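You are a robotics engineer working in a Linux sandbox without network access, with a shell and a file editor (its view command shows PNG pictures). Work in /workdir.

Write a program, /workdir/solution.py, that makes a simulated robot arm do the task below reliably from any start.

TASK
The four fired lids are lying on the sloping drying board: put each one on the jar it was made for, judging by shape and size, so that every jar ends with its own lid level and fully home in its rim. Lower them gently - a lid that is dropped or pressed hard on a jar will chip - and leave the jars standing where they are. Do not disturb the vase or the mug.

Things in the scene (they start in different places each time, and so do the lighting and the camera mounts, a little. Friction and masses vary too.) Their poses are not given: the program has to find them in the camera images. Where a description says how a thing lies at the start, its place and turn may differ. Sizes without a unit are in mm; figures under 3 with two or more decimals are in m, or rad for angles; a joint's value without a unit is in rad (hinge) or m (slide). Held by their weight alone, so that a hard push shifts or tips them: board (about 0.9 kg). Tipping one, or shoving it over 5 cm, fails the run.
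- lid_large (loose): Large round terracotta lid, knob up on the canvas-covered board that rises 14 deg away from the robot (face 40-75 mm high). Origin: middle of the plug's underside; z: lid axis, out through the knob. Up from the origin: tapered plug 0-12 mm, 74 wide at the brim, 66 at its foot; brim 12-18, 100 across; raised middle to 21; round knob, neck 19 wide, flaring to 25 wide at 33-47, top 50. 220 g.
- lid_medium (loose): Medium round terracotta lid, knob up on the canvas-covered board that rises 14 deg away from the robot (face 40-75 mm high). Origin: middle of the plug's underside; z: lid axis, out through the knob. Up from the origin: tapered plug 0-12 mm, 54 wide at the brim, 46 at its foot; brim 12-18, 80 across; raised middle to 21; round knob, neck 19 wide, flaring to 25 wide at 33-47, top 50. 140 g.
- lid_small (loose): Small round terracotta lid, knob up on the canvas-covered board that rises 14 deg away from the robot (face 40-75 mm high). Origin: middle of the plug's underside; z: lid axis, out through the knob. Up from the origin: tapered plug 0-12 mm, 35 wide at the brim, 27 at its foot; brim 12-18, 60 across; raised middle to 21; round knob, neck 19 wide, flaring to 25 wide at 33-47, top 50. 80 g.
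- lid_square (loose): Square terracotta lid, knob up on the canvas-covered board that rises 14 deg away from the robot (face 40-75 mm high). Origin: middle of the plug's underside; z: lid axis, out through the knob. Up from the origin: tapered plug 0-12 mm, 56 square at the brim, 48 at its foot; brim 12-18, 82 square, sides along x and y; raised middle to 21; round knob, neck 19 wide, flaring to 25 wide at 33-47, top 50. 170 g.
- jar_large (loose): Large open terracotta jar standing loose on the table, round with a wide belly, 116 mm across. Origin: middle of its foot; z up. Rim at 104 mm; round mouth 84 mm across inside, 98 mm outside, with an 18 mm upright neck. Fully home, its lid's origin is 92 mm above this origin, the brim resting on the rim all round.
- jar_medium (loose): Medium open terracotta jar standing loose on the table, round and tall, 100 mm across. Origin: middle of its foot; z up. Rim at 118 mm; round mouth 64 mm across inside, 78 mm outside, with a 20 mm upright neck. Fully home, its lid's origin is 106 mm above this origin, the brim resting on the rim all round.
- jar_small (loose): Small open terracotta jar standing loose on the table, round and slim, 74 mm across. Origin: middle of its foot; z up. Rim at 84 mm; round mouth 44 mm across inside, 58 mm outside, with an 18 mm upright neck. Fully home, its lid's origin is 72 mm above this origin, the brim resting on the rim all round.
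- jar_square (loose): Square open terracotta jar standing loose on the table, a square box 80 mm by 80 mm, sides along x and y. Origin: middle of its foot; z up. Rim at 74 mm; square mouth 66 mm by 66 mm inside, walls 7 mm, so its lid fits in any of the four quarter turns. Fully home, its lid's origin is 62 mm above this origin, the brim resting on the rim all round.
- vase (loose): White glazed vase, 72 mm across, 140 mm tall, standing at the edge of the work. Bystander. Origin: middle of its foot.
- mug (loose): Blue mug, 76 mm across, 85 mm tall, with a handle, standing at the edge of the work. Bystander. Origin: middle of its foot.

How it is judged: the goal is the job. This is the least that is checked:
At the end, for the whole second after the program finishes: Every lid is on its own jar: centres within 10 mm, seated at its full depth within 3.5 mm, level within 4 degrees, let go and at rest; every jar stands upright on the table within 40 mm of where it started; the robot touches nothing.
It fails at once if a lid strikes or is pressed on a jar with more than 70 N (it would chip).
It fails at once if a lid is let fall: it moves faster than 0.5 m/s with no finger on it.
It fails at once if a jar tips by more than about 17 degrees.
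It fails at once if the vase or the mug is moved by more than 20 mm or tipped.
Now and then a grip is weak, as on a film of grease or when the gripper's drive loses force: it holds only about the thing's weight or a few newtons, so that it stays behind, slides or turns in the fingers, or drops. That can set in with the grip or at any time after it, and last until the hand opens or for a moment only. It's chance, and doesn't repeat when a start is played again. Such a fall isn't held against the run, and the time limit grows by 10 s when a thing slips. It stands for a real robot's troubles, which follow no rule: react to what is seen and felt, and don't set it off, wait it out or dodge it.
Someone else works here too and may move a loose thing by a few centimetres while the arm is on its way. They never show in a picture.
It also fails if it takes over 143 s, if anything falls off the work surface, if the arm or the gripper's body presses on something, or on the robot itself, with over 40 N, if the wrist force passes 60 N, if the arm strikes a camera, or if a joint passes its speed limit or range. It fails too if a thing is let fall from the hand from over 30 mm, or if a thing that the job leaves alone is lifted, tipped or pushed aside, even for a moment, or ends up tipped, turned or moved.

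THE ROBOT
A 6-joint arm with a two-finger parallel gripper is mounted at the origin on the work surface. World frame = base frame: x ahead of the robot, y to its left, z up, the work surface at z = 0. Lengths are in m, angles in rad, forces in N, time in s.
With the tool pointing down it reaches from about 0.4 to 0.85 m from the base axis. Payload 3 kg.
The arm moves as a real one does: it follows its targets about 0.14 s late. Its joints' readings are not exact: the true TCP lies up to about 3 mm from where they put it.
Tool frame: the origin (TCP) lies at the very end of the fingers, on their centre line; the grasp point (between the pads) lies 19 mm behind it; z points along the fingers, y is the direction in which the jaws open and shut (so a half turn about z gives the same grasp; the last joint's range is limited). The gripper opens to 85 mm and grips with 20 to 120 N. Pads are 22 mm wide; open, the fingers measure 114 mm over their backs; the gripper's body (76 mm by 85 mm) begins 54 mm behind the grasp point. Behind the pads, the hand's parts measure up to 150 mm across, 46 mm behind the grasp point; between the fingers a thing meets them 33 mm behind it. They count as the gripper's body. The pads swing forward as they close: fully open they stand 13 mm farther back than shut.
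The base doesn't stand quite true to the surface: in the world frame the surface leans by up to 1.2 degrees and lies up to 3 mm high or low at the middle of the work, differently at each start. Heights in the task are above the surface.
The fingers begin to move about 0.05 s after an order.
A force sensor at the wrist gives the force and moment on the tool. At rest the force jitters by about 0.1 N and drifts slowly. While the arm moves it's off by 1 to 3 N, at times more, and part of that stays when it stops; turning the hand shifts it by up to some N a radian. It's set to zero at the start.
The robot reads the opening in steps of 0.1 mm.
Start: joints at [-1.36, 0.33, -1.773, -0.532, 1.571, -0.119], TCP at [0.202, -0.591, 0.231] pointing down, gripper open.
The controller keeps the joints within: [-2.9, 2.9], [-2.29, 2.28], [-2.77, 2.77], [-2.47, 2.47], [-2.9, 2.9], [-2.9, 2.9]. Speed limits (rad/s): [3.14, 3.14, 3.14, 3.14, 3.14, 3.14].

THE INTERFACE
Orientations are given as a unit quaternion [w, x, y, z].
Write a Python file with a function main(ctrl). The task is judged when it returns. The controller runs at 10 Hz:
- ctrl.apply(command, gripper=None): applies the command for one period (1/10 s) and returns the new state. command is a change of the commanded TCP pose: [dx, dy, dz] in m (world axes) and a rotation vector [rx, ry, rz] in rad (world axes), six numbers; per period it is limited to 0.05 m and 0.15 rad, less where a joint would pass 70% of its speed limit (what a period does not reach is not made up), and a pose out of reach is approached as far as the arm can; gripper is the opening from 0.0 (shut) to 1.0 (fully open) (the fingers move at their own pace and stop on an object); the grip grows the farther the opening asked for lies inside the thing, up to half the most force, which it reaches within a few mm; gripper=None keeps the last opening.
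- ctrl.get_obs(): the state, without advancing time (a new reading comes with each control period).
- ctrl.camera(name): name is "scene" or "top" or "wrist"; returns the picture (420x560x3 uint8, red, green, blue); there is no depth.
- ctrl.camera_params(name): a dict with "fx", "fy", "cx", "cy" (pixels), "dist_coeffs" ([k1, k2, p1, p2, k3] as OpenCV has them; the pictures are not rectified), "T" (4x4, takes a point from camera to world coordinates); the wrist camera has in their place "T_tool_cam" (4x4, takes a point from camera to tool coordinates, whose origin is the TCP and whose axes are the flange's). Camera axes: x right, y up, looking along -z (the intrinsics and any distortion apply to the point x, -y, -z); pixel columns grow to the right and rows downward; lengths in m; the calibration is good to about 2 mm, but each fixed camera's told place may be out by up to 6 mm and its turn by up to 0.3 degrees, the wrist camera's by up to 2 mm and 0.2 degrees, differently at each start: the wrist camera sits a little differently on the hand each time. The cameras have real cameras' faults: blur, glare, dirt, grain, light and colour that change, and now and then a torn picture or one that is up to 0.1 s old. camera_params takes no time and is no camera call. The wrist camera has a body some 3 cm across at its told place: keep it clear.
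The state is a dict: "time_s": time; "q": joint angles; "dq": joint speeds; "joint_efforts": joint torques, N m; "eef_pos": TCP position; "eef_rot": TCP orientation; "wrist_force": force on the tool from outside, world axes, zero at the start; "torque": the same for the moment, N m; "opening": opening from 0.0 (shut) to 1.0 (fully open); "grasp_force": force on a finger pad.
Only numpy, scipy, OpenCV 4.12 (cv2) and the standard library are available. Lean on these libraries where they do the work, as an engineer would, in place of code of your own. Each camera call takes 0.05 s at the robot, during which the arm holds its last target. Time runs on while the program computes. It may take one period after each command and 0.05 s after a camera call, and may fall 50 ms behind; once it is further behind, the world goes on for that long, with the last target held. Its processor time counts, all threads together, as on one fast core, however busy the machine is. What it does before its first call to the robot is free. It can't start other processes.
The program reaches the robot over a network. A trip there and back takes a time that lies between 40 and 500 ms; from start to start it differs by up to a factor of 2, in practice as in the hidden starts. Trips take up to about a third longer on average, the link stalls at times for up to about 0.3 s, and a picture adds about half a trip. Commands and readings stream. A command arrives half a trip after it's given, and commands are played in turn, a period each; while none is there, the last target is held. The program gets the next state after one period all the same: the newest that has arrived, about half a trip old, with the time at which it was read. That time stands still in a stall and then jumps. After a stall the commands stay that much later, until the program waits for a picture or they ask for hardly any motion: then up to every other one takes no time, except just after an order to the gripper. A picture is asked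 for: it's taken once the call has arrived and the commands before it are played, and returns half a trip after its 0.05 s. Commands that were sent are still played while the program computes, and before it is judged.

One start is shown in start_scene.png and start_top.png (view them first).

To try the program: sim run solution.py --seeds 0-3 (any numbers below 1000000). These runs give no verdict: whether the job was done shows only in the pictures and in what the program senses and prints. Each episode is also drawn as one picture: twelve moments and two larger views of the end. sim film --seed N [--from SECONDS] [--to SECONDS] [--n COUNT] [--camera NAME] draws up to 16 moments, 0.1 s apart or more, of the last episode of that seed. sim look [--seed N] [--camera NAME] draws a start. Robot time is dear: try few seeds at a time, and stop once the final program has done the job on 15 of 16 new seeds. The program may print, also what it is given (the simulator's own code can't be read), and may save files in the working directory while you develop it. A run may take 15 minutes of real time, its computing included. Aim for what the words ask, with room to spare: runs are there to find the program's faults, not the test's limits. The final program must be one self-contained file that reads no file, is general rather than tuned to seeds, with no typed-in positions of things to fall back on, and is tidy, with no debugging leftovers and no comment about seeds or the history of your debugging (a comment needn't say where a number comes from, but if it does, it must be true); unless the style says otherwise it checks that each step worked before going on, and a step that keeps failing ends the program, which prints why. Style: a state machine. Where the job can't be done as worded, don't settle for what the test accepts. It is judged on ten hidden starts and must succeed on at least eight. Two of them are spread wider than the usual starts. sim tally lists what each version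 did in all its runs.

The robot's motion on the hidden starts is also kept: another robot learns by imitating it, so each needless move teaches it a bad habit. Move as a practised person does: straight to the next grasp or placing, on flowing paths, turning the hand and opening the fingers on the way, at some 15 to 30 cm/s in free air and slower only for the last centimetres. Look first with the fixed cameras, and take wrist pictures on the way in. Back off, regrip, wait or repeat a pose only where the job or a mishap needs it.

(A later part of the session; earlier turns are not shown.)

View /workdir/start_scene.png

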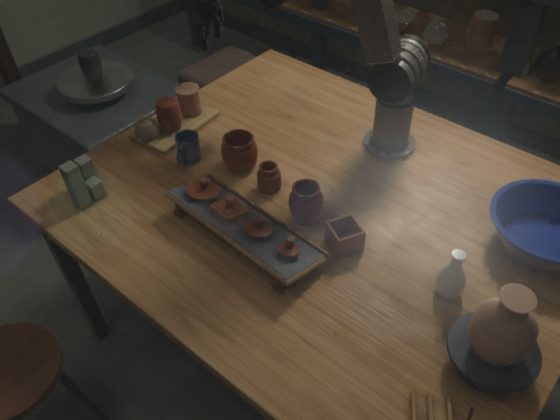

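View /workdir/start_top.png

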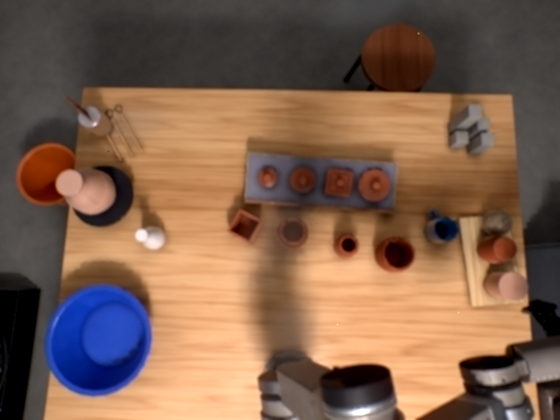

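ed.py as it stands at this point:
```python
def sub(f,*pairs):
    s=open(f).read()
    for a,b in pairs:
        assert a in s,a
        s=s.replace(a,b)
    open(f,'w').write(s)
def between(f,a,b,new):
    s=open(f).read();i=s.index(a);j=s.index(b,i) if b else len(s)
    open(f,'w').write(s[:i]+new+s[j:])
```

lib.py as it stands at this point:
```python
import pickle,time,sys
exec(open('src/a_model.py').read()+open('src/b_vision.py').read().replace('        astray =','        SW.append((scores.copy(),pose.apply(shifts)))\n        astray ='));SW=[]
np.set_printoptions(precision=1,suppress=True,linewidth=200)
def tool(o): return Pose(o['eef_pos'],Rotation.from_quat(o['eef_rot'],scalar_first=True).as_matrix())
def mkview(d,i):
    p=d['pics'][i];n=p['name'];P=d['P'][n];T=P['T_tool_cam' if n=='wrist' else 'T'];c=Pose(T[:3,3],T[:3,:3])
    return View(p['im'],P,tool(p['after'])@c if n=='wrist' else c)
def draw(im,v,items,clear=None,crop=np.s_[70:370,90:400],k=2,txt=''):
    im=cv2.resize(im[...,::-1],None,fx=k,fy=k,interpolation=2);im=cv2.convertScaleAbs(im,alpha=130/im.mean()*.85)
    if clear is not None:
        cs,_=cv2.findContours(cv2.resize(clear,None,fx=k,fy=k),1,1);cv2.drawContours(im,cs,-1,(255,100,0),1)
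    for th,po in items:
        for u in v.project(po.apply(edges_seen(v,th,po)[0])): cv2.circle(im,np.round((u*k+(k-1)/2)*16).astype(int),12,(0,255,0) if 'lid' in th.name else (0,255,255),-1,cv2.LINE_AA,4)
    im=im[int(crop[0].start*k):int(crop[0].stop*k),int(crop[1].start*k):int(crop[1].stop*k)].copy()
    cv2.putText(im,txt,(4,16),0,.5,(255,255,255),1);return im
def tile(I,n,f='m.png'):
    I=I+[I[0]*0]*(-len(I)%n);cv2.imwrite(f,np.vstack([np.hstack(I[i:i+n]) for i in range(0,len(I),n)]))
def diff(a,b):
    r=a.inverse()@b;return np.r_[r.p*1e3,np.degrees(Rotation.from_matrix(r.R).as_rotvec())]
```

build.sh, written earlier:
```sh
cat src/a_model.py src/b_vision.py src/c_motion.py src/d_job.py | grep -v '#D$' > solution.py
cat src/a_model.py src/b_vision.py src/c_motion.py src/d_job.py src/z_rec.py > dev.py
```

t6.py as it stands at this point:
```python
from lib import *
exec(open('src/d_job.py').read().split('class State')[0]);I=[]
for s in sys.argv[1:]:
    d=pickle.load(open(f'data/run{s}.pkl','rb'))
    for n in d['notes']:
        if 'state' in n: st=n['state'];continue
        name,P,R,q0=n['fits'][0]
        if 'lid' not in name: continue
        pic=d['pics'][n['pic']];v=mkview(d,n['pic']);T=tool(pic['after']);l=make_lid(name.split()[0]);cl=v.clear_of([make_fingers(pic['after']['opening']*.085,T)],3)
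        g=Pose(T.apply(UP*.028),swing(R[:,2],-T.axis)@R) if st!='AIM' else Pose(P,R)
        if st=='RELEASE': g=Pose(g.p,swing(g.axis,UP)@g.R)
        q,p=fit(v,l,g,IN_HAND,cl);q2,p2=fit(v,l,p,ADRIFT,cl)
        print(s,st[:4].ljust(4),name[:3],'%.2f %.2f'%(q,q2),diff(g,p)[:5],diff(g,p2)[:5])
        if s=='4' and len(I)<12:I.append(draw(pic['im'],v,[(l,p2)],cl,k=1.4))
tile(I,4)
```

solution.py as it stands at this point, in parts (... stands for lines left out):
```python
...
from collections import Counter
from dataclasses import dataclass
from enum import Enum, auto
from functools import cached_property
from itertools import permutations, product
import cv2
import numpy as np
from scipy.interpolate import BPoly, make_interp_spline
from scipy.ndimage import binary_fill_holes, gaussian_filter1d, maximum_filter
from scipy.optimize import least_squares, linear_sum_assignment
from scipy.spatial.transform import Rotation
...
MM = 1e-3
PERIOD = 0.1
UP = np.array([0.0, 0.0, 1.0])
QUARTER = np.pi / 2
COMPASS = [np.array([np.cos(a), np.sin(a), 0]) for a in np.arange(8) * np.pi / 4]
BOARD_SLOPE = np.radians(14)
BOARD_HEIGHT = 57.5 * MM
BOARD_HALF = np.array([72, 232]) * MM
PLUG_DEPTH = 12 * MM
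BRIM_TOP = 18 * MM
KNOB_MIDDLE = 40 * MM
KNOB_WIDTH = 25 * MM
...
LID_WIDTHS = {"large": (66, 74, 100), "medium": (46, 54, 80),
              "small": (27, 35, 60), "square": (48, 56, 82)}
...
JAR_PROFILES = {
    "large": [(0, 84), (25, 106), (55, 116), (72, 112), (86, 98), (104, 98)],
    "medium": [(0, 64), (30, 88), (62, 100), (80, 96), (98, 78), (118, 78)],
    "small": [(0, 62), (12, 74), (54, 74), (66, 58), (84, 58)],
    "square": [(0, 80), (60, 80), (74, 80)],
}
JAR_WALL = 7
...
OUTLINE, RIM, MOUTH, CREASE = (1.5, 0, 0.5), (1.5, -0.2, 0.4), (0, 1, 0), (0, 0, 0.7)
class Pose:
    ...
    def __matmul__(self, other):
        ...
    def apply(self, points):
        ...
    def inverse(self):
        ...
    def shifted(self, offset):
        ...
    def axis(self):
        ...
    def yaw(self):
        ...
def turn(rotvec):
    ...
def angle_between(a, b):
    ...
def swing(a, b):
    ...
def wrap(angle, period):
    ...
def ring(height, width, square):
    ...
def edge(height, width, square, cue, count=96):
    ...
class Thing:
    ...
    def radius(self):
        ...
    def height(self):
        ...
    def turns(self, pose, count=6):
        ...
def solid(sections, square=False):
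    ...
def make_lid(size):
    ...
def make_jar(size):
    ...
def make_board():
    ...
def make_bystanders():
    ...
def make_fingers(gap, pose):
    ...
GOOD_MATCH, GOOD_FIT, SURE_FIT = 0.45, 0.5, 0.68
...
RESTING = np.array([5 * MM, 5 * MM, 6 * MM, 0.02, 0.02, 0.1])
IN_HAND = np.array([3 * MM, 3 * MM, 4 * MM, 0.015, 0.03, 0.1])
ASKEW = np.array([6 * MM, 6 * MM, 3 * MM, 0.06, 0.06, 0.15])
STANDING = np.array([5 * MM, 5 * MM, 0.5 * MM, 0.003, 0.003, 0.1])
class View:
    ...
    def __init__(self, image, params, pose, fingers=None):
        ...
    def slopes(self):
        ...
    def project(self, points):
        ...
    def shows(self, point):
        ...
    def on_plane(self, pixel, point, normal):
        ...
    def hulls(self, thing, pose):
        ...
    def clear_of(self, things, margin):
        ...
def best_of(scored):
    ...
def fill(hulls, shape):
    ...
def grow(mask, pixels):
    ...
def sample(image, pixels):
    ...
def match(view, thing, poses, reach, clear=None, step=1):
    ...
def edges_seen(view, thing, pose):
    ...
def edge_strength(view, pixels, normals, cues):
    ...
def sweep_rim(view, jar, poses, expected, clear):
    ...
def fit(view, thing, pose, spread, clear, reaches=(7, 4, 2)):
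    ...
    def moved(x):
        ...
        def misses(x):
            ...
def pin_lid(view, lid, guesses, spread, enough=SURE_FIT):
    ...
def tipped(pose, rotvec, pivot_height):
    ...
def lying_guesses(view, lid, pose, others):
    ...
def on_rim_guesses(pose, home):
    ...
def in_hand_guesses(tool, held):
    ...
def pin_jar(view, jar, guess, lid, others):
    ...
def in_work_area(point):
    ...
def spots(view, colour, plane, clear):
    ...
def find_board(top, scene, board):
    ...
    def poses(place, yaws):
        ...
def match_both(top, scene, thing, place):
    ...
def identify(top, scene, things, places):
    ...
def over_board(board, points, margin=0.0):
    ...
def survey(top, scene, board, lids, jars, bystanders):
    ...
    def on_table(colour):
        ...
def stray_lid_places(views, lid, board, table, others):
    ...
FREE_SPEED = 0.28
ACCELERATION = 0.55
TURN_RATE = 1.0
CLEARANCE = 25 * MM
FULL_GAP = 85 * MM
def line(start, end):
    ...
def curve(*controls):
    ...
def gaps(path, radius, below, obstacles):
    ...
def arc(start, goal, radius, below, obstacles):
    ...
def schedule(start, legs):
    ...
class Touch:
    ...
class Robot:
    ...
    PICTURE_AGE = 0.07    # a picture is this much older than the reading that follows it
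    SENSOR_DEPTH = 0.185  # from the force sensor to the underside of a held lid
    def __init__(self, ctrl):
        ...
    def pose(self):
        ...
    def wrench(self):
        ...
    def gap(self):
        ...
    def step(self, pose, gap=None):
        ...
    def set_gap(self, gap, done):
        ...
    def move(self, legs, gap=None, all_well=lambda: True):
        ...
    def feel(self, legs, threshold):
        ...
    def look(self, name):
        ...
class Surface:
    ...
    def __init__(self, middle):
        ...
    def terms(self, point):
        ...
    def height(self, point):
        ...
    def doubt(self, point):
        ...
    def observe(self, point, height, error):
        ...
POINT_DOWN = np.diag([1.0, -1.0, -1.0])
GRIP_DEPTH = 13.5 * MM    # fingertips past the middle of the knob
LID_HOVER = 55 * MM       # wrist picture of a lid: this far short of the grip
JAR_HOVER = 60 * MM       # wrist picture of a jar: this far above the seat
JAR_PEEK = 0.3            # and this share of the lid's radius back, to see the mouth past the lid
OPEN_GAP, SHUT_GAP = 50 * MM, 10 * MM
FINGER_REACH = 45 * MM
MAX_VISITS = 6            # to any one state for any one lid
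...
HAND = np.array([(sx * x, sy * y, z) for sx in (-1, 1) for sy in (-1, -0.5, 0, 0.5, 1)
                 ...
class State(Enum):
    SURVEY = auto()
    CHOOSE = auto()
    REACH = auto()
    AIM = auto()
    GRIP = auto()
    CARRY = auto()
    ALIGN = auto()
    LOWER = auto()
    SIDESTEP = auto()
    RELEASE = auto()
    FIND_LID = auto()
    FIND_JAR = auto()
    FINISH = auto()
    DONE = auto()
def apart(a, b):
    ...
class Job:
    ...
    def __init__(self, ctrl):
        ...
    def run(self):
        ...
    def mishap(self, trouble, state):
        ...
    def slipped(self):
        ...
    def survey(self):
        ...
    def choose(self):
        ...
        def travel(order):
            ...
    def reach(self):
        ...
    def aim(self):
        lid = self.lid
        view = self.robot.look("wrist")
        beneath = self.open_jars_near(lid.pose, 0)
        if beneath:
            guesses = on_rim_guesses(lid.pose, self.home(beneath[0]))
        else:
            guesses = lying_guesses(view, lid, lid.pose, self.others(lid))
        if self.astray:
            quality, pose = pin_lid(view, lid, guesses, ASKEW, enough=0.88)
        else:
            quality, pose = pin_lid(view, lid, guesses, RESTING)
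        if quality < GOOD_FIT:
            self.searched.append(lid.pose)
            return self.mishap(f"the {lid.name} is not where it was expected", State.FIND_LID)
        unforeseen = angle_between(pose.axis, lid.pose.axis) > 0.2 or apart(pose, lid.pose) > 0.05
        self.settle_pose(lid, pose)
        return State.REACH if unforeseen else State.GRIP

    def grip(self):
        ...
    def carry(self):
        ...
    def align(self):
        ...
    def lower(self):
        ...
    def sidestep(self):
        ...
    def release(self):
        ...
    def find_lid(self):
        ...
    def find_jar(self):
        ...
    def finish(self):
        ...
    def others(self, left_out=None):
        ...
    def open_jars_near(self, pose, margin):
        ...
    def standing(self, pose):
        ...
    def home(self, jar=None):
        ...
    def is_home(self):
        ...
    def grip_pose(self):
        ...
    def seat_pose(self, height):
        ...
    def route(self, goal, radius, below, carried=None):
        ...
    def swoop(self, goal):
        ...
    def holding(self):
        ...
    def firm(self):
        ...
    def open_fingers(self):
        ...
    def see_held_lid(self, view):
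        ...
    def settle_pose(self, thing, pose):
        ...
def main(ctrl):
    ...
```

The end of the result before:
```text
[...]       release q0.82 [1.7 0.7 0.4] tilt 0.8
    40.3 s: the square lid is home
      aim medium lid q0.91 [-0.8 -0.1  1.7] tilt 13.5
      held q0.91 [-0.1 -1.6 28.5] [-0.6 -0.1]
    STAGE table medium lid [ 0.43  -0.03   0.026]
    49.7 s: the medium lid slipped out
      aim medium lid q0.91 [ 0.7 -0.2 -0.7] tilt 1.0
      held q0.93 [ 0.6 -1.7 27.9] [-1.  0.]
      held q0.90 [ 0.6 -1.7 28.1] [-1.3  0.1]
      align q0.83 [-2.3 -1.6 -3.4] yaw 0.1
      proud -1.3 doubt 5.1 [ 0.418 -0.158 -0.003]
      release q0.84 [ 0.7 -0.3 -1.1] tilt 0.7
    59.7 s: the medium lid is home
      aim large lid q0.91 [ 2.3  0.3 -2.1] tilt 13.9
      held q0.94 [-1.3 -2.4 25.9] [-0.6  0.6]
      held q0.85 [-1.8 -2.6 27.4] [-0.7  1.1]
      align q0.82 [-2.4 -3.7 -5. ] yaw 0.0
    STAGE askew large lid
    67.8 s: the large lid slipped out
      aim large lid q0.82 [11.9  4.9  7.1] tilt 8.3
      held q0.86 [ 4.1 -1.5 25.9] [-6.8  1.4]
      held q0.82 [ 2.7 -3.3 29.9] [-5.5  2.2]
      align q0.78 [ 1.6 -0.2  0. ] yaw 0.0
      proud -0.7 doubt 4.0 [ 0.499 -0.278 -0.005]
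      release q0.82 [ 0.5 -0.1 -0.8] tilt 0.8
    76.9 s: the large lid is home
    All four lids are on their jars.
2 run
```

```bash
cd /workdir; python3 - <<'E'
from ed import *
s=open('src/d_job.py').read()
if "guesses, ASKEW, enough=0.88)" in s: sub('src/d_job.py',("guesses, ASKEW, enough=0.88)","guesses, ASKEW, 0.88 if beneath else 0.8)"))
E
sh build.sh; wc solution.py; awk 'length>110' solution.py; sed -n '/^# -* state machine/,$p' solution.py
```

```bash
cd /workdir; cat src/a_model.py src/b_vision.py | cut -c1-130; python3 - <<'E'
from lib import *
d=pickle.load(open('data/run16.pkl','rb'));P=np.array([o['eef_pos'] for _,_,o in d['log']]);t=np.array([o['time_s'] for _,_,o in d['log']])
print('cm/s',(np.linalg.norm(np.diff(P,axis=0),axis=1)/np.maximum(np.diff(t),.01)*100).round().astype(int)[:170])
E
```

```text
 1106  5819 48115 solution.py
# ----------------------------------------------------------- state machine

POINT_DOWN = np.diag([1.0, -1.0, -1.0])
GRIP_DEPTH = 13.5 * MM    # fingertips past the middle of the knob
LID_HOVER = 55 * MM       # wrist picture of a lid: this far short of the grip
JAR_HOVER = 60 * MM       # wrist picture of a jar: this far above the seat
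JAR_PEEK = 0.3            # and this share of the lid's radius back, to see the mouth past the lid
OPEN_GAP, SHUT_GAP = 50 * MM, 10 * MM
FINGER_REACH = 45 * MM
MAX_VISITS = 6            # to any one state for any one lid

# Points on the outside of the half-open hand and its camera, in the tool frame.
HAND = np.array([(sx * x, sy * y, z) for sx in (-1, 1) for sy in (-1, -0.5, 0, 0.5, 1)
                 for x, y, z in [(11, 34, 0), (14, 48, -35), (18, 66, -60), (38, 43, -73)]]
                + [(85, 18, -125)]) * MM


class State(Enum):
    SURVEY = auto()
    CHOOSE = auto()
    REACH = auto()
    AIM = auto()
    GRIP = auto()
    CARRY = auto()
    ALIGN = auto()
    LOWER = auto()
    SIDESTEP = auto()
    RELEASE = auto()
    FIND_LID = auto()
    FIND_JAR = auto()
    FINISH = auto()
    DONE = auto()


def apart(a, b):
    return np.linalg.norm((a.p - b.p)[:2])


class Job:
    """Each state is the method of its name, which returns the next state.

    SURVEY -> CHOOSE -> REACH -> AIM -> GRIP -> CARRY -> ALIGN -> LOWER -> RELEASE
    -> CHOOSE ... -> FINISH. SIDESTEP, FIND_LID and FIND_JAR deal with mishaps.
    """

    def __init__(self, ctrl):
        self.board = make_board()
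        self.jars = {make_lid(size): make_jar(size) for size in LID_WIDTHS}
        self.bystanders = make_bystanders()
        self.waiting = list(self.jars)
        self.robot = Robot(ctrl)
        self.surface = None
        self.lid = self.jar = None
        self.held = None       # the lid's pose in the tool frame
        self.astray = False    # the lid has had a mishap, so it may lie or be held oddly
        self.caught_side = None
        self.surveyed = {}     # survey poses of the things that the wrist camera has yet to see
        self.survey_errors = [np.zeros(3)]
        self.searched = []     # places where the lid turned out not to be
        self.visits = Counter()
        self.trouble = ""

    def run(self):
        state = State.SURVEY
        while state is not State.DONE:
            self.visits[state] += 1
            if self.visits[state] > MAX_VISITS:
                print(f"Stopped: {state.name} was tried {MAX_VISITS} times; last trouble: {self.trouble}.")
                return
            state = getattr(self, state.name.lower())()

    def mishap(self, trouble, state):
        self.trouble = trouble
        print(f"{self.robot.obs['time_s']:.1f} s: {trouble}")
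        return state

    def slipped(self):
        self.lid.pose = self.robot.pose @ self.held
        return self.mishap(f"the {self.lid.name} slipped out", State.FIND_LID)

    # -- states

    def survey(self):
        things = [*self.jars, *self.jars.values()]
        score = survey(self.robot.look("top"), self.robot.look("scene"), self.board,
                       list(self.jars), list(self.jars.values()), self.bystanders)
        if score < GOOD_MATCH:
            return self.mishap("not all lids and jars were recognised", State.SURVEY)
        self.surveyed = {thing: thing.pose for thing in [*things, self.board]}
        self.surface = Surface(np.mean([thing.pose.p for thing in things], axis=0))
        return State.CHOOSE

    def choose(self):
        """Take the next lid of the order with the least empty-handed travel."""
        def travel(order):
            starts = [self.robot.target] + [self.jars[lid].pose for lid in order]
            return sum(apart(start, lid.pose) for start, lid in zip(starts, order))

        if not self.waiting:
            return State.FINISH
        self.lid = min(permutations(self.waiting), key=travel)[0]
        self.jar = self.jars[self.lid]
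        self.visits.clear()
        self.searched.clear()
        self.astray = False
        return State.REACH

    def reach(self):
        grip = self.grip_pose()
        self.robot.move(self.route(grip.shifted(-grip.axis * LID_HOVER), FINGER_REACH, 0), OPEN_GAP)
        return State.AIM

    def aim(self):
        lid = self.lid
        view = self.robot.look("wrist")
        beneath = self.open_jars_near(lid.pose, 0)
        if beneath:
            guesses = on_rim_guesses(lid.pose, self.home(beneath[0]))
        else:
            guesses = lying_guesses(view, lid, lid.pose, self.others(lid))
        if self.astray:
            quality, pose = pin_lid(view, lid, guesses, ASKEW, 0.88 if beneath else 0.8)
        else:
            quality, pose = pin_lid(view, lid, guesses, RESTING)
        if quality < GOOD_FIT:
            self.searched.append(lid.pose)
            return self.mishap(f"the {lid.name} is not where it was expected", State.FIND_LID)
        unforeseen = angle_between(pose.axis, lid.pose.axis) > 0.2 or apart(pose, lid.pose) > 0.05
        self.settle_pose(lid, pose)
        return State.REACH if unforeseen else State.GRIP

    def grip(self):
        robot, lid, grip = self.robot, self.lid, self.grip_pose()
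        above, near = (grip.shifted(-grip.axis * height) for height in (28 * MM, 8 * MM))
        if robot.feel([(self.swoop(above), FREE_SPEED, grip.R), (line(above.p, near.p), 0.1, grip.R),
                       (line(near.p, grip.p), 0.04, grip.R)], threshold=6):
            return self.mishap(f"the fingers met something above the {lid.name}", State.REACH)
        robot.set_gap(SHUT_GAP, self.firm)
        view = robot.look("wrist")
        if not self.firm():
            on_knob = self.holding()
            self.open_fingers()
            if not on_knob:
                self.searched.append(lid.pose)
            return self.mishap(f"no firm grip on the {lid.name}", State.REACH if on_knob else State.FIND_LID)
        self.held = grip.inverse() @ lid.pose
        if self.see_held_lid(view):
            if self.is_home():
                return State.RELEASE
            rise = self.board.pose.inverse().apply(lid.pose.p)[2]
            if over_board(self.board, lid.pose.p) and abs(rise) < 12 * MM:
                self.surface.observe(lid.pose.p, rise, 2.5 * MM)
        return State.CARRY

    def carry(self):
        hover = self.seat_pose(JAR_HOVER)
        peek = JAR_PEEK * self.lid.radius + 8 * MM * min(self.visits[State.FIND_JAR], 3)
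        hover = hover.shifted(-hover.R[:, 0] * peek)
        legs = self.route(hover, self.lid.radius, self.held.p[2] + 5 * MM, self.lid)
        if not self.robot.move(legs, all_well=self.holding):
            return self.slipped()
        return State.ALIGN

    def align(self):
        jar = self.jar
        view = self.robot.look("wrist")
        if not self.holding():
            return self.slipped()
        if not self.see_held_lid(view):
            return self.mishap(f"the {self.lid.name} is hard to see in the fingers", State.ALIGN)
        quality, pose = pin_jar(view, jar, self.standing(jar.pose), self.lid, self.others(jar))
        if quality < GOOD_MATCH:
            return self.mishap(f"the {jar.name} is not where it was expected", State.FIND_JAR)
        shift = apart(pose, jar.pose)
        self.settle_pose(jar, pose)
        if shift > 14 * MM:
            return self.mishap(f"the {jar.name} has moved", State.CARRY)
        return State.LOWER

    def lower(self):
        place = self.jar.pose.p
        doubt = min(1.5 * MM + 1.5 * self.surface.doubt(place), 6.5 * MM)
        height_now = self.robot.target.p[2] - self.seat_pose(0).p[2]
        entry = min(PLUG_DEPTH + (12 if self.astray else 3) * MM, height_now - MM)
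        rim, near, seat, beyond = (self.seat_pose(height) for height in (entry, doubt, 0, -16 * MM))
        touch = self.robot.feel([(self.swoop(rim), 0.15, seat.R), (line(rim.p, near.p), 0.015, seat.R),
                                 (line(near.p, beyond.p), 0.0055, seat.R)], threshold=1.6)
        if not self.holding():
            return self.slipped()
        if touch:
            proud = touch.place[2] - seat.p[2]
            if abs(proud) < min(doubt + 3 * MM, 6.5 * MM):
                self.surface.observe(place, self.surface.height(place) + proud, 1.5 * MM)
                return State.RELEASE
        # Not the expected depth: the lid has slid in the fingers, or it stands on the rim.
        if self.see_held_lid(self.robot.look("wrist")):
            proud = self.lid.pose.p[2] - self.home().p[2]
            if proud < 6.5 * MM and (touch or proud > -7 * MM):
                self.surface.observe(place, self.surface.height(place) + proud, 1.5 * MM)
                return State.RELEASE
            one_sided = touch and np.linalg.norm(touch.side) > 5 * MM
            if one_sided and proud < PLUG_DEPTH + 4 * MM and self.visits[State.LOWER] % 3:
                self.caught_side = touch.side / np.linalg.norm(touch.side)
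                return self.mishap(f"the {self.lid.name} caught on the rim", State.SIDESTEP)
        return self.mishap(f"the {self.lid.name} did not seat", State.CARRY)

    def sidestep(self):
        """Lift the plug off the rim and move it away from the side where it caught."""
        step = -self.caught_side * 7 * MM
        self.jar.pose = self.jar.pose.shifted(step)
        start = self.robot.target
        above = start.p + UP * 9 * MM
        self.robot.move([(curve(start.p, above, above + step), 0.05, start.R)])
        return State.LOWER

    def release(self):
        lid = self.lid
        if not self.open_fingers():
            return self.mishap("the fingers did not open", State.RELEASE)
        view = self.robot.look("wrist")
        guesses = on_rim_guesses(view.fingers.pose @ self.held, self.home())
        quality, lid.pose = pin_lid(view, lid, guesses, ASKEW, SURE_FIT if self.astray else 0.55)
        if quality < GOOD_FIT or not self.is_home():
            self.astray = True
            second_look = self.visits[State.RELEASE] % 2 == 1
            return self.mishap(f"the {lid.name} does not look home",
                               State.RELEASE if second_look else State.REACH)
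        print(f"{self.robot.obs['time_s']:.1f} s: the {lid.name} is home")
        self.waiting.remove(lid)
        return State.CHOOSE

    def find_lid(self):
        """Look for the lid on the board and the table; failing that, expect it on the nearest jar."""
        lid = self.lid
        self.astray = True
        self.open_fingers()
        views = [self.robot.look(name) for name in ("top", "scene", "wrist")]
        table = Pose(UP * self.surface.height(lid.pose.p), np.eye(3))
        found = stray_lid_places(views, lid, self.board, table, self.others(lid))
        found += [(0.55, self.home(jar)) for jar in self.open_jars_near(lid.pose, 0.02)]
        found.append((0.15, self.home()))
        _, lid.pose = best_of(
            (score - 0.5 * apart(pose, lid.pose)
             - 0.3 * sum(apart(pose, other) < 0.03 for other in self.searched), pose)
            for score, pose in found)
        self.surveyed.pop(lid, None)
        return State.REACH

    def find_jar(self):
        """Follow a moved jar with the scene camera, which sees under the hand."""
        jar = self.jar
        view = self.robot.look("scene")
        score, pose = match(view, jar, jar.turns(jar.pose, 12), 0.07, view.clear_of(self.others(jar), 1))
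        if score < GOOD_MATCH or (apart(pose, jar.pose) < 10 * MM and self.visits[State.FIND_JAR] == 1):
            return State.ALIGN
        self.surveyed.pop(jar, None)
        jar.pose = pose
        return State.CARRY

    def finish(self):
        start = self.robot.target
        self.robot.move([(line(start.p, start.p + UP * 0.05), FREE_SPEED, start.R)])
        print("All four lids are on their jars.")
        return State.DONE

    # -- poses and paths

    def others(self, left_out=None):
        things = [*self.jars, *self.jars.values(), *self.bystanders]
        return [thing for thing in things if thing is not left_out and thing.pose]

    def open_jars_near(self, pose, margin):
        return [jar for jar in map(self.jars.get, self.waiting)
                if apart(jar.pose, pose) < jar.radius + margin]

    def standing(self, pose):
        return Pose(np.append(pose.p[:2], self.surface.height(pose.p)), turn(UP * pose.yaw))

    def home(self, jar=None):
        jar = jar or self.jar
        return self.standing(jar.pose).shifted(UP * (jar.height - PLUG_DEPTH))

    def is_home(self):
        pose, home = self.lid.pose, self.home()
        return (apart(pose, home) < 8 * MM and -8 * MM < pose.p[2] - home.p[2] < 4 * MM
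                and angle_between(pose.axis, UP) < np.radians(5))

    def grip_pose(self):
        """The grip on the knob: square to the lid, unless the hand must turn or lean to find room."""
        lid, board = self.lid.pose, self.board
        yaw = board.pose.yaw if over_board(board, lid.p) else self.robot.target.yaw
        options = []
        for lean, twist in product(np.radians([0, 15, -15]), np.radians([0, 30, -30, 60, -60, 90, -90])):
            if abs(wrap(yaw + twist - np.arctan2(lid.p[1], lid.p[0]), 2 * np.pi)) > 2.3:
                continue
            orientation = swing(UP, lid.axis) @ turn(UP * (yaw + twist)) @ turn([0, lean, 0]) @ POINT_DOWN
            grip = Pose(lid.apply(UP * KNOB_MIDDLE) + orientation[:, 2] * GRIP_DEPTH, orientation)
            hand = grip.apply(HAND)
            above_board = board.pose.inverse().apply(hand)[over_board(board, hand, 8 * MM), 2]
            room = min([gaps(hand, 0, 0, self.others(self.lid)).min(), *above_board])
            if room > 3 * MM:
                return grip
            options.append((room, grip))
        return best_of(options)[1]

    def seat_pose(self, height):
        """The least turned tool pose that holds the lid level, `height` above its seat."""
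        now, home = self.robot.target @ self.held, self.home()
        yaw = Pose(now.p, swing(now.axis, UP) @ now.R).yaw
        if self.lid.square:
            yaw += wrap(home.yaw - yaw, QUARTER)
        return Pose(home.p + UP * height, turn(UP * yaw)) @ self.held.inverse()

    def route(self, goal, radius, below, carried=None):
        """Legs that draw straight back from whatever is close, then arc over to the goal."""
        start, obstacles = self.robot.target, self.others(carried)
        hemmed_in = gaps(start.p[None], radius, below, obstacles).min() < 10 * MM
        low = start.p[2] - below < BOARD_HEIGHT + CLEARANCE
        free = start.p - start.axis * (CLEARANCE if hemmed_in or low else 0)
        return [(line(start.p, free), FREE_SPEED, start.R),
                (arc(free, goal, radius, below, obstacles), FREE_SPEED, goal.R)]

    def swoop(self, goal):
        """A short curve that does its sideways part first and ends along the goal's axis."""
        start = self.robot.target.p
        return curve(start, goal.p - goal.axis * 0.6 * ((goal.p - start) @ goal.axis), goal.p)

    # -- sensing

    def holding(self):
        return 15 * MM < self.robot.gap < KNOB_WIDTH + 5 * MM

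    def firm(self):
        return self.holding() and self.robot.obs["grasp_force"] > 30

    def open_fingers(self):
        return self.robot.set_gap(OPEN_GAP, lambda: self.robot.gap > KNOB_WIDTH + 12 * MM)

    def see_held_lid(self, view):
        """Measure how the lid sits in the fingers; tells whether it was seen."""
        lid, tool = self.lid, view.fingers.pose
        quality, pose = pin_lid(view, lid, in_hand_guesses(tool, self.held), IN_HAND,
                                0.88 if self.astray else SURE_FIT)
        if quality >= GOOD_FIT:
            self.held = tool.inverse() @ pose
        lid.pose = tool @ self.held
        return quality >= GOOD_FIT

    def settle_pose(self, thing, pose):
        """Take a pose from the wrist camera, and correct the rest of the survey by it."""
        thing.pose = pose
        surveyed = self.surveyed.pop(thing, None)
        if surveyed and apart(pose, surveyed) < 15 * MM:
            self.survey_errors.append((pose.p - surveyed.p) * [1, 1, 0])
            for other, other_pose in self.surveyed.items():
                other.pose = other_pose.shifted(np.mean(self.survey_errors, axis=0))


def main(ctrl):
    Job(ctrl).run()
```

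```text
"""Put four terracotta lids from the drying board on their jars.

The fixed cameras find and tell apart the lids and jars by their silhouettes.
The wrist camera refines each pose on the way in, and the wrist force tells
when a lid is home. `Job` is the state machine that runs the work.
"""
from collections import Counter
from dataclasses import dataclass
from enum import Enum, auto
from functools import cached_property
from itertools import permutations, product

import cv2
import numpy as np
from scipy.interpolate import BPoly, make_interp_spline
from scipy.ndimage import binary_fill_holes, gaussian_filter1d, maximum_filter
from scipy.optimize import least_squares, linear_sum_assignment
from scipy.spatial.transform import Rotation

cv2.setNumThreads(1)

MM = 1e-3
PERIOD = 0.1
UP = np.array([0.0, 0.0, 1.0])
QUARTER = np.pi / 2
COMPASS = [np.array([np.cos(a), np.sin(a), 0]) for a in np.arange(8) * np.pi / 4]

BOARD_SLOPE = np.radians(14)
BOARD_HEIGHT = 57.5 * MM
BOARD_HALF = np.array([72, 232]) * MM
PLUG_DEPTH = 12 * MM
BRIM_TOP = 18 * MM
KNOB_MIDDLE = 40 * MM
KNOB_WIDTH = 25 * MM

# Widths in mm of each lid's plug foot, plug top and brim.
LID_WIDTHS = {"large": (66, 74, 100), "medium": (46, 54, 80),
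              "small": (27, 35, 60), "square": (48, 56, 82)}
# (height, width) in mm up each jar's outside; the last two entries are its neck.
JAR_PROFILES = {
    "large": [(0, 84), (25, 106), (55, 116), (72, 112), (86, 98), (104, 98)],
    "medium": [(0, 64), (30, 88), (62, 100), (80, 96), (98, 78), (118, 78)],
    "small": [(0, 62), (12, 74), (54, 74), (66, 58), (84, 58)],
    "square": [(0, 80), (60, 80), (74, 80)],
}
JAR_WALL = 7

# Edge cues: weights, going outward, on leaving clay, on brightening, on any change of light.
OUTLINE, RIM, MOUTH, CREASE = (1.5, 0, 0.5), (1.5, -0.2, 0.4), (0, 1, 0), (0, 0, 0.7)


# ---------------------------------------------------------------- geometry

@dataclass(frozen=True)
class Pose:
    p: np.ndarray
    R: np.ndarray

    def __matmul__(self, other):
        return Pose(self.apply(other.p), self.R @ other.R)

    def apply(self, points):
        return points @ self.R.T + self.p

    def inverse(self):
        return Pose(-self.p @ self.R, self.R.T)

    def shifted(self, offset):
        return Pose(self.p + offset, self.R)

    @property
    def axis(self):
        return self.R[:, 2]

    @property
    def yaw(self):
        return np.arctan2(self.R[1, 0], self.R[0, 0])


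def turn(rotvec):
    return Rotation.from_rotvec(rotvec).as_matrix()


def angle_between(a, b):
    return np.arccos(np.clip(a @ b, -1, 1))


def swing(a, b):
    """The least rotation that takes unit vector a to b."""
    return Rotation.align_vectors(b, a)[0].as_matrix()


def wrap(angle, period):
    return (angle + period / 2) % period - period / 2


def ring(height, width, square):
    """Corners of a level section of a thing; sizes in mm."""
    if square:
        flat = np.array([[1, 1], [-1, 1], [-1, -1], [1, -1]])
    else:
        angles = np.linspace(0, 2 * np.pi, 48, endpoint=False)
        flat = np.column_stack([np.cos(angles), np.sin(angles)])
    return np.column_stack([flat * width / 2, np.full(len(flat), height)]) * MM


def edge(height, width, square, cue, count=96):
    """Rows of point, outward direction and cue along a level section's border; sizes in mm."""
    angles = (np.arange(count) + 0.5) * 2 * np.pi / count
    rays = np.column_stack([np.cos(angles), np.sin(angles), np.zeros(count)])
    outward = rays
    if square:
        rays = rays / np.abs(rays).max(1, keepdims=True)
        outward = np.trunc(rays)
    return np.column_stack([(rays * width / 2 + UP * height) * MM, outward, np.tile(cue, (count, 1))])


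@dataclass(eq=False)
class Thing:
    """A rigid thing as a union of convex parts, with its latest known pose."""
    name: str
    parts: list
    square: bool = False
    edges: np.ndarray = None
    colour: str = "clay"  # the map of a View that shows it
    pose: Pose = None

    @property
    def radius(self):
        return max(np.hypot(part[:, 0], part[:, 1]).max() for part in self.parts)

    @property
    def height(self):
        return self.parts[-1][:, 2].max()

    def turns(self, pose, count=6):
        """Poses about the thing's own axis that look different."""
        angles = wrap(np.arange(count) * QUARTER / count, QUARTER) if self.square else [0.0]
        return [Pose(pose.p, pose.R @ turn(UP * a)) for a in angles]


def solid(sections, square=False):
    return np.vstack([ring(height, width, square) for height, width in sections])


def make_lid(size):
    foot, plug, brim = LID_WIDTHS[size]
    square = size == "square"
    parts = [solid([(0, foot), (12, plug)], square), solid([(12, brim), (18, brim)], square),
             solid([(18, 19), (33, 25), (47, 25), (50, 21)])]
    edges = [edge(16, brim, square, OUTLINE), edge(50, 21, False, CREASE, 16)]
    return Thing(f"{size} lid", parts, square, np.vstack(edges))


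def make_jar(size):
    profile = JAR_PROFILES[size]
    square = size == "square"
    rim, width = profile[-1]
    edges = [edge(rim, width - 2 * JAR_WALL, square, MOUTH, 144), edge(rim, width, square, RIM, 144)]
    if not square:
        belly = max(reversed(profile), key=lambda section: section[1])
        edges.append(edge(*belly, square, RIM, 72))
    return Thing(f"{size} jar", [solid(profile[:-1], square), solid(profile[-2:], square)],
                 square, np.vstack(edges))


def make_board():
    return Thing("board", [ring(0, 2 / MM, True) * np.append(BOARD_HALF, 0)], colour="cool")


def make_bystanders():
    vase = [solid([(0, 44), (25, 68), (50, 72), (100, 30)]), solid([(100, 26), (140, 38)])]
    return [Thing("vase", vase, colour="cool"),
            Thing("mug", [solid([(0, 76), (85, 76)])], colour="cool")]


def make_fingers(gap, pose):
    """The rough shape of the fingers, for leaving them out of pictures."""
    side = [(0, 0), (9, 0), (28, -35), (35, -70), (0, -70)]
    finger = np.array([(x, gap / 2 / MM + y, z) for x in (-12, 12) for y, z in side]) * MM
    return Thing("fingers", [finger, finger * [1, -1, 1]], pose=pose)


# ------------------------------------------------------------------ vision

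GOOD_MATCH, GOOD_FIT, SURE_FIT = 0.45, 0.5, 0.68

# How far a pose may be out, along and about the thing's own axes.
RESTING = np.array([5 * MM, 5 * MM, 6 * MM, 0.02, 0.02, 0.1])
IN_HAND = np.array([3 * MM, 3 * MM, 4 * MM, 0.015, 0.03, 0.1])
ASKEW = np.array([6 * MM, 6 * MM, 3 * MM, 0.06, 0.06, 0.15])
STANDING = np.array([5 * MM, 5 * MM, 0.5 * MM, 0.003, 0.003, 0.1])


class View:
    """A picture, the camera's pose when it was taken, and its colour maps.

    The maps are differences of log colours, so light and white balance only
    add a constant: `clay` is high on terracotta, `cool` on canvas, vase and mug.
    """

    def __init__(self, image, params, pose, fingers=None):
        self.pose = pose
        self.fingers = fingers
        self.K = np.array([[params["fx"], 0, params["cx"]],
                           [0, params["fy"], params["cy"]], [0, 0, 1]])
        self.dist = np.asarray(params["dist_coeffs"], float)
        smooth = cv2.GaussianBlur(image.astype(np.float32), (0, 0), 0.8)
        red, green, blue = cv2.split(cv2.log(smooth + 25))
        self.light = 0.3 * red + 0.6 * green + 0.1 * blue
        clay, cool = red - 1.5 * green + 0.5 * blue, blue - red
        middle = np.s_[100:320:4, 80:480:4]
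        self.clay = np.clip(clay - np.percentile(clay[middle], 35), -0.05, 0.3)
        mouths = binary_fill_holes(self.clay > 0.1) & (self.light < np.log(50))
        self.clay[mouths] = 0.3  # too dark inside to show a colour
        self.cool = 0.5 * np.tanh(np.maximum(cool - np.median(cool[middle]), 0) / 0.5)

    @cached_property
    def slopes(self):
        """Gradients per pixel: clay along x and y, then light along x and y."""
        return cv2.merge([cv2.Sobel(m, -1, dx, 1 - dx, scale=1 / 8)
                          for m in (self.clay, self.light) for dx in (1, 0)])

    def project(self, points):
        local = (points - self.pose.p) @ self.pose.R
        flat = local[..., :2] * [1, -1] / np.maximum(-local[..., 2:], 0.02)
        r2 = np.minimum((flat ** 2).sum(-1, keepdims=True), 2)
        k1, k2, _, _, k3 = self.dist
        return flat * (1 + r2 * (k1 + r2 * (k2 + r2 * k3))) * np.diag(self.K)[:2] + self.K[:2, 2]

    def shows(self, point):
        pixel = self.project(point)
        return np.all(pixel > 0) and np.all(pixel < self.clay.shape[::-1])

    def on_plane(self, pixel, point, normal):
        """Where the pixel's ray meets a plane."""
        x, y = cv2.undistortPoints(np.array([[pixel]], float), self.K, self.dist).ravel()
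        ray = self.pose.R @ [x, -y, -1]
        return self.pose.p + ray * ((point - self.pose.p) @ normal) / (ray @ normal)

    def hulls(self, thing, pose):
        return [cv2.convexHull(self.project(pose.apply(part)).astype(np.float32))[:, 0]
                for part in thing.parts]

    def clear_of(self, things, margin):
        """Mask of the pixels that lie more than `margin` pixels from all the things."""
        hulls = [hull for thing in things for hull in self.hulls(thing, thing.pose)]
        return 1 - grow(fill(hulls, self.clay.shape), margin)


def best_of(scored):
    return max(scored, key=lambda entry: entry[0])


def fill(hulls, shape):
    mask = np.zeros(shape, np.uint8)
    for hull in hulls:
        cv2.fillConvexPoly(mask, np.round(hull * 16).astype(np.int32), 1, shift=4)
    return mask


def grow(mask, pixels):
    return cv2.dilate(mask, cv2.getStructuringElement(cv2.MORPH_ELLIPSE, (2 * pixels + 1,) * 2))


def sample(image, pixels):
    return cv2.remap(image, pixels.astype(np.float32), None, cv2.INTER_LINEAR)


def match(view, thing, poses, reach, clear=None, step=1):
    """Slide the thing's silhouette up to `reach` (m) from each pose, in its own plane.

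    Returns the best correlation between silhouette and colour, and the pose
    that gives it. Only `clear` pixels count; every `step`-th one is used.
    """
    evidence = getattr(view, thing.colour)
    clear = np.ones_like(evidence) if clear is None else clear.astype(np.float32)
    if step > 1:
        evidence = cv2.blur(evidence, (step, step))
    band, fine = 4, 4
    best = (-1.0, poses[0])
    for pose in poses:
        centre = pose.apply(UP * thing.height / 2)
        hulls = [hull / step for hull in view.hulls(thing, pose)]
        low = np.floor(np.vstack(hulls).min(0)) - band
        size = (np.ceil(np.vstack(hulls).max(0)) + band + 1 - low).astype(int)
        mask = fill([(hull - low + 0.5) * fine - 0.5 for hull in hulls], size[::-1] * fine)
        inside = cv2.resize(mask.astype(np.float32), size, interpolation=cv2.INTER_AREA)
        support = grow((inside > 0.5).astype(np.uint8), band).astype(np.float32)

        slack = int(reach * view.K[0, 0] / np.linalg.norm(centre - view.pose.p) / step) + 1
        crop = np.column_stack([np.eye(2) / step, slack - low])
        seen, value = (cv2.warpAffine(m, crop, size + 2 * slack) for m in (clear, evidence))
        n, n_in, total, total_in, squares = (
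            cv2.matchTemplate(a, b, cv2.TM_CCORR) for a, b in (
                (seen, support), (seen, inside), (seen * value, support),
                (seen * value, inside), (seen * value ** 2, support)))
        n = np.maximum(n, 1)
        # The floors keep faint patches and barely visible silhouettes from scoring well.
        spread = (squares - total ** 2 / n + n * 0.02 ** 2) \
            * (n_in - n_in ** 2 / n + 0.005 * support.sum())
        score = (total_in - total * n_in / n) / np.sqrt(np.maximum(spread, 1e-6))
        _, peak, _, place = cv2.minMaxLoc(score)
        if peak > best[0]:
            pixel = view.project(centre) + (np.array(place) - slack) * step
            best = (peak, pose.shifted(view.on_plane(pixel, centre, pose.axis) - centre))
    return best


def edges_seen(view, thing, pose):
    """The thing's edge points in its own frame, their outward normals in the picture, their cues."""
    points, _, cues = np.split(thing.edges, 3, axis=1)
    sight = pose.inverse().apply(view.pose.p) - points
    at_top = points + sight * (thing.height - points[:, 2:]) / sight[:, 2:]
    behind_knob = np.all(cues == OUTLINE, axis=1) & (np.hypot(*at_top.T[:2]) < KNOB_WIDTH / 2 + 2 * MM)
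    points, outward, cues = np.split(thing.edges[~behind_knob], 3, axis=1)
    along = view.project(pose.apply(points + MM * np.cross(UP, outward))) \
        - view.project(pose.apply(points))
    normals = along[:, ::-1] * [-1, 1] / np.linalg.norm(along, axis=1, keepdims=True)
    return points, normals, cues


def edge_strength(view, pixels, normals, cues):
    slopes = sample(view.slopes, pixels)
    clay, light = (slopes[..., i] * normals[:, 0] + slopes[..., i + 1] * normals[:, 1] for i in (0, 2))
    return np.maximum(-clay * cues[:, 0] + light * cues[:, 1] + np.abs(light) * cues[:, 2], 0)


def sweep_rim(view, jar, poses, expected, clear):
    """Of the poses, each slid up to 10 mm, the one whose rim lies best between edges and on clay.

    Near ties go to the pose by the `expected` place.
    """
    shifts = np.array(list(product(range(-10, 11), range(-10, 11), [0]))) * MM
    found = []
    for pose in poses:
        points, normals, cues = edges_seen(view, jar, pose)
        ends = view.project(pose.apply(points + shifts[::40, None]))
        points, normals, cues = (a[sample(clear, ends).any(0)] for a in (points, normals, cues))
        pixels = view.project(pose.apply(points + shifts[:, None]))
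        strength = edge_strength(view, pixels, normals, cues)
        onto_rim = np.where(np.all(cues == MOUTH, axis=1, keepdims=True), 5, -5) * normals
        on_clay = np.clip(sample(view.clay, pixels + onto_rim) / 0.15, 0, 1)
        seen = sample(clear, pixels)
        votes = on_clay * (strength / (strength + 0.05) + 0.5) - 0.5
        scores = (seen * votes).sum(1) / (seen.sum(1) + 30)
        astray = np.linalg.norm(pose.apply(shifts) - expected, axis=1)
        scores += 0.05 * np.exp(-(astray / (7 * MM)) ** 2)
        found.append((scores.max(), pose.shifted(pose.R @ shifts[scores.argmax()])))
    return best_of(found)[1]


def fit(view, thing, pose, spread, clear, reaches=(7, 4, 2)):
    """Pull a thing's edges onto the picture's.

    `spread` is how far the pose may be out, along (m) and about (rad) its own
    axes. Returns the share of visible edge points confirmed, and the pose.
    """
    def moved(x):
        return pose @ Pose((x * spread)[:3], turn((x * spread)[3:]))

    x = np.zeros(6)
    for reach in reaches:
        points, normals, cues = edges_seen(view, thing, moved(x))
        pixels = view.project(moved(x).apply(points))
        seen = sample(clear, pixels[None])[0] > 0
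        offsets = np.arange(-reach, reach + 0.1, 0.25)[:, None]
        strength = edge_strength(view, pixels + offsets[..., None] * normals, normals, cues)
        strength = gaussian_filter1d(strength, 2, axis=0) * (1 - 0.4 * (offsets / reach) ** 2)
        goals = pixels + offsets[strength.argmax(0)] * normals
        use = seen & (strength.max(0) > 0.015)
        if use.sum() < 20:
            return 0.0, pose

        def misses(x):
            return ((view.project(moved(x).apply(points[use])) - goals[use]) * normals[use]).sum(1)

        soft = 0.4 * reach  # pixels; misses beyond this are taken for stray edges
        x = least_squares(lambda x: np.append(0.8 * soft * np.arctan(misses(x) / soft), x),
                          x, max_nfev=8, ftol=1e-3).x
    confirmed = (np.abs(misses(x)) < 1.2) * np.minimum(strength.max(0)[use] / 0.035, 1) ** 2
    return confirmed.sum() / seen.sum(), moved(x)


def pin_lid(view, lid, guesses, spread, enough=SURE_FIT):
    """Fit quality and pose of a lid in a wrist view.

    Guesses after the first are tried only if that one's quality is not `enough`.
    """
    clear = view.clear_of([view.fingers], 3)
    best = fit(view, lid, next(guesses), spread, clear)
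    if best[0] >= enough:
        return best
    bar = best[0] + 0.25 * (1 - best[0])  # another pose must fit clearly better
    for guess in guesses:
        for reaches in (4, 3, 2), (12, 7, 4, 2):
            rival = fit(view, lid, guess, spread, clear, reaches)
            plausible = abs((rival[1].p - guess.p) @ guess.axis) < 2 * spread[2]
            if plausible and rival[0] > max(best[0], bar):
                best = rival
        if best[0] >= 0.9:
            break
    return best


def tipped(pose, rotvec, pivot_height):
    """The pose turned about a point on its own axis."""
    pivot, rotation = UP * pivot_height, turn(rotvec)
    return pose @ Pose(pivot - rotation @ pivot, rotation)


def lying_guesses(view, lid, pose, others):
    """A lid near a pose: flat on its support, or else propped up on one side."""
    clear = view.clear_of([view.fingers, *others], 1)
    flat = match(view, lid, lid.turns(pose, 9), 0.055, clear, step=3)[1]
    yield flat
    for tilt, side in product((0.25, 0.5), COMPASS):
        propped = tipped(flat, np.cross(side, UP) * tilt, 0).shifted(flat.axis * tilt * lid.radius * 0.7)
        yield match(view, lid, lid.turns(propped), 0.03, clear, step=4)[1]


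def on_rim_guesses(pose, home):
    """A lid on a jar: as given, home, or else with its plug riding up one side of the rim."""
    yield pose
    yield home
    for side in COMPASS[::2]:
        yield home.shifted(side * 4 * MM)
    perches = [(11, 6, 0.18), (9, 5, 0.36), (13, 8, 0.5), (20, 10, 0.12)]
    for (offset, rise, tilt), side in product(perches, COMPASS):
        perched = home.shifted(home.R @ (side * offset + UP * rise) * MM)
        yield tipped(perched, np.cross(side, UP) * tilt, PLUG_DEPTH)


def in_hand_guesses(tool, held):
    """A lid between the pads: as given, or else slid along the fingers and swung about the jaws."""
    yield tool @ held
    straight = swing(held.axis, -UP) @ held.R
    for angle, knob_depth in product(np.radians([0, 12, -12, 26, -26]), np.array([-12, -6, 0, 5]) * MM):
        rotation = turn([0, angle, 0]) @ straight
        yield tool @ Pose(UP * knob_depth - rotation[:, 2] * KNOB_MIDDLE, rotation)


def pin_jar(view, jar, guess, lid, others):
    """Fit quality and pose of a jar near a guess, from the rim that shows past the held lid."""
    clear = view.clear_of([view.fingers, lid], 3)
    score, pose = match(view, jar, jar.turns(guess, 12), 0.05, clear & view.clear_of(others, 0), step=3)
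    twists = np.radians([-8, -4, 0, 4, 8]) if jar.square else [0.0]
    pose = sweep_rim(view, jar, [Pose(pose.p, pose.R @ turn(UP * a)) for a in twists], guess.p, clear)
    quality, pose = fit(view, jar, pose, STANDING, clear, reaches=(3, 2))
    return min(score, quality), pose


def in_work_area(point):
    return point[0] > 0.1 and abs(point[1]) < 0.6 and 0.3 < np.hypot(*point[:2]) < 0.92


def spots(view, colour, plane, clear):
    """Points of a plane, in the work area, at the middles of patches of a colour; plainest first."""
    heat = cv2.GaussianBlur(getattr(view, colour) * clear, (0, 0), 7)
    rows, cols = np.nonzero((heat == maximum_filter(heat, 13)) & (heat > 0.03))
    points = [view.on_plane((cols[i], rows[i]), plane.p, plane.axis)
              for i in np.argsort(-heat[rows, cols])[:400]]
    distinct = []
    for point in filter(in_work_area, points):
        if all(np.linalg.norm(point - other) > 0.04 for other in distinct):
            distinct.append(point)
    return distinct


def find_board(top, scene, board):
    """The board's match score and pose."""
    def poses(place, yaws):
        return [Pose(np.append(place[:2], BOARD_HEIGHT), turn(UP * yaw) @ turn([0, -BOARD_SLOPE, 0]))
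                for yaw in yaws]

    middle = top.on_plane(top.K[:2, 2], UP * BOARD_HEIGHT, UP)
    _, pose = match(top, board, poses(middle, np.radians(np.arange(-56, 57, 8))), 0.35, step=4)
    near = poses(top.on_plane(top.project(pose.p), UP * BOARD_HEIGHT, UP),
                 pose.yaw + np.radians(np.arange(-6, 7, 2)))
    scores, found = zip(*(match(view, board, near, 0.03, view.clay < 0.1, step=2)
                          for view in (top, scene)))
    return np.mean(scores), poses(np.mean([f.p for f in found], 0),
                                  [np.mean([f.yaw for f in found])])[0]


def match_both(top, scene, thing, place):
    """Match a thing near a place in both fixed views; the top view locates it best."""
    found = []
    for pose in thing.turns(place):
        top_score, pose = match(top, thing, [pose], 0.02)
        scene_score, other = match(scene, thing, [pose], 0.02)
        found.append(((top_score + scene_score) / 2, pose.shifted(0.25 * (other.p - pose.p))))
    return best_of(found)


def identify(top, scene, things, places):
    """Give each thing the place whose silhouette suits it; returns the worst match's score."""
    if len(places) < len(things):
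        return 0.0
    found = [[match_both(top, scene, thing, place) for place in places] for thing in things]
    scores = np.array([[score for score, _ in row] for row in found])
    rows, cols = linear_sum_assignment(scores, maximize=True)
    for row, col in zip(rows, cols):
        things[row].pose = found[row][col][1]
    return scores[rows, cols].min()


def over_board(board, points, margin=0.0):
    level = (points - board.pose.p) @ turn(UP * board.pose.yaw)
    return np.all(np.abs(level[..., :2]) < BOARD_HALF + margin, axis=-1)


def survey(top, scene, board, lids, jars, bystanders):
    """Locate everything; returns the worst match's score among board, lids and jars."""
    board_score, board.pose = find_board(top, scene, board)
    off_board = top.clear_of([board], 1)
    brim = board.pose.axis * BRIM_TOP
    on_board = [Pose(spot - brim, board.pose.R)
                for spot in spots(top, "clay", board.pose.shifted(brim), 1 - off_board)[:6]]

    def on_table(colour):
        return [Pose(spot * [1, 1, 0], np.eye(3))
                for spot in spots(top, colour, Pose(UP * 0.06, np.eye(3)), off_board)[:8]]

    identify(top, scene, bystanders, on_table("cool"))
    return min(board_score, identify(top, scene, lids, on_board),
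               identify(top, scene, jars, on_table("clay")))


def stray_lid_places(views, lid, board, table, others):
    """Scored poses on the board or the table where terracotta shows that no other thing explains."""
    masks = [view.clear_of([*others, view.fingers], 6) if view.fingers else view.clear_of(others, 2)
             for view in views]
    found = []
    for (source, source_mask), support in product(zip(views, masks), (board.pose, table)):
        brim = support.axis * BRIM_TOP
        for spot in spots(source, "clay", support.shifted(brim), source_mask)[:3]:
            if over_board(board, spot, -5 * MM) == (support is table):
                continue
            poses = lid.turns(Pose(spot - brim, support.R))
            seen = [match(view, lid, poses, 0.015, mask, step=4 if view.fingers else 1)
                    for view, mask in zip(views, masks) if view.shows(spot)]
            if seen:
                found.append((sum(max(score - 0.45, 0) for score, _ in seen), best_of(seen)[1]))
    return found


cm/s [ 0  4  9 15 21 24 26 27 27 26 26 27 27 26 26 26 26 27 27 27 28 27 26 24 20 15 10  3  1  4  7  9  9  8  6  4  2  1  0  0  0  3  9 13 17 21 24 26 26 27 27 27 27 26 23 19 15  9  3  1  4  8 12 11  7  4
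  3  2  2  2  1  1  1  0  0  0  1  0  1  4  8 11 13 20 25 26 26 28 28 27 25 21 15 10  3  1  5  8 10  9  7  5  3  1  0  0  0  3  9 13 15 21 25 27 27 27 27 27 27 27 28 27 27 27 27 27 27 27 26 24 20 15
  9  2  1  4  7 11 11  8  5  3  2  2  2  1  1  1  1  1  1  1  1  1  1  0  0  0  0  0  1  1  3  8 12 15 16 20 24 26]
```

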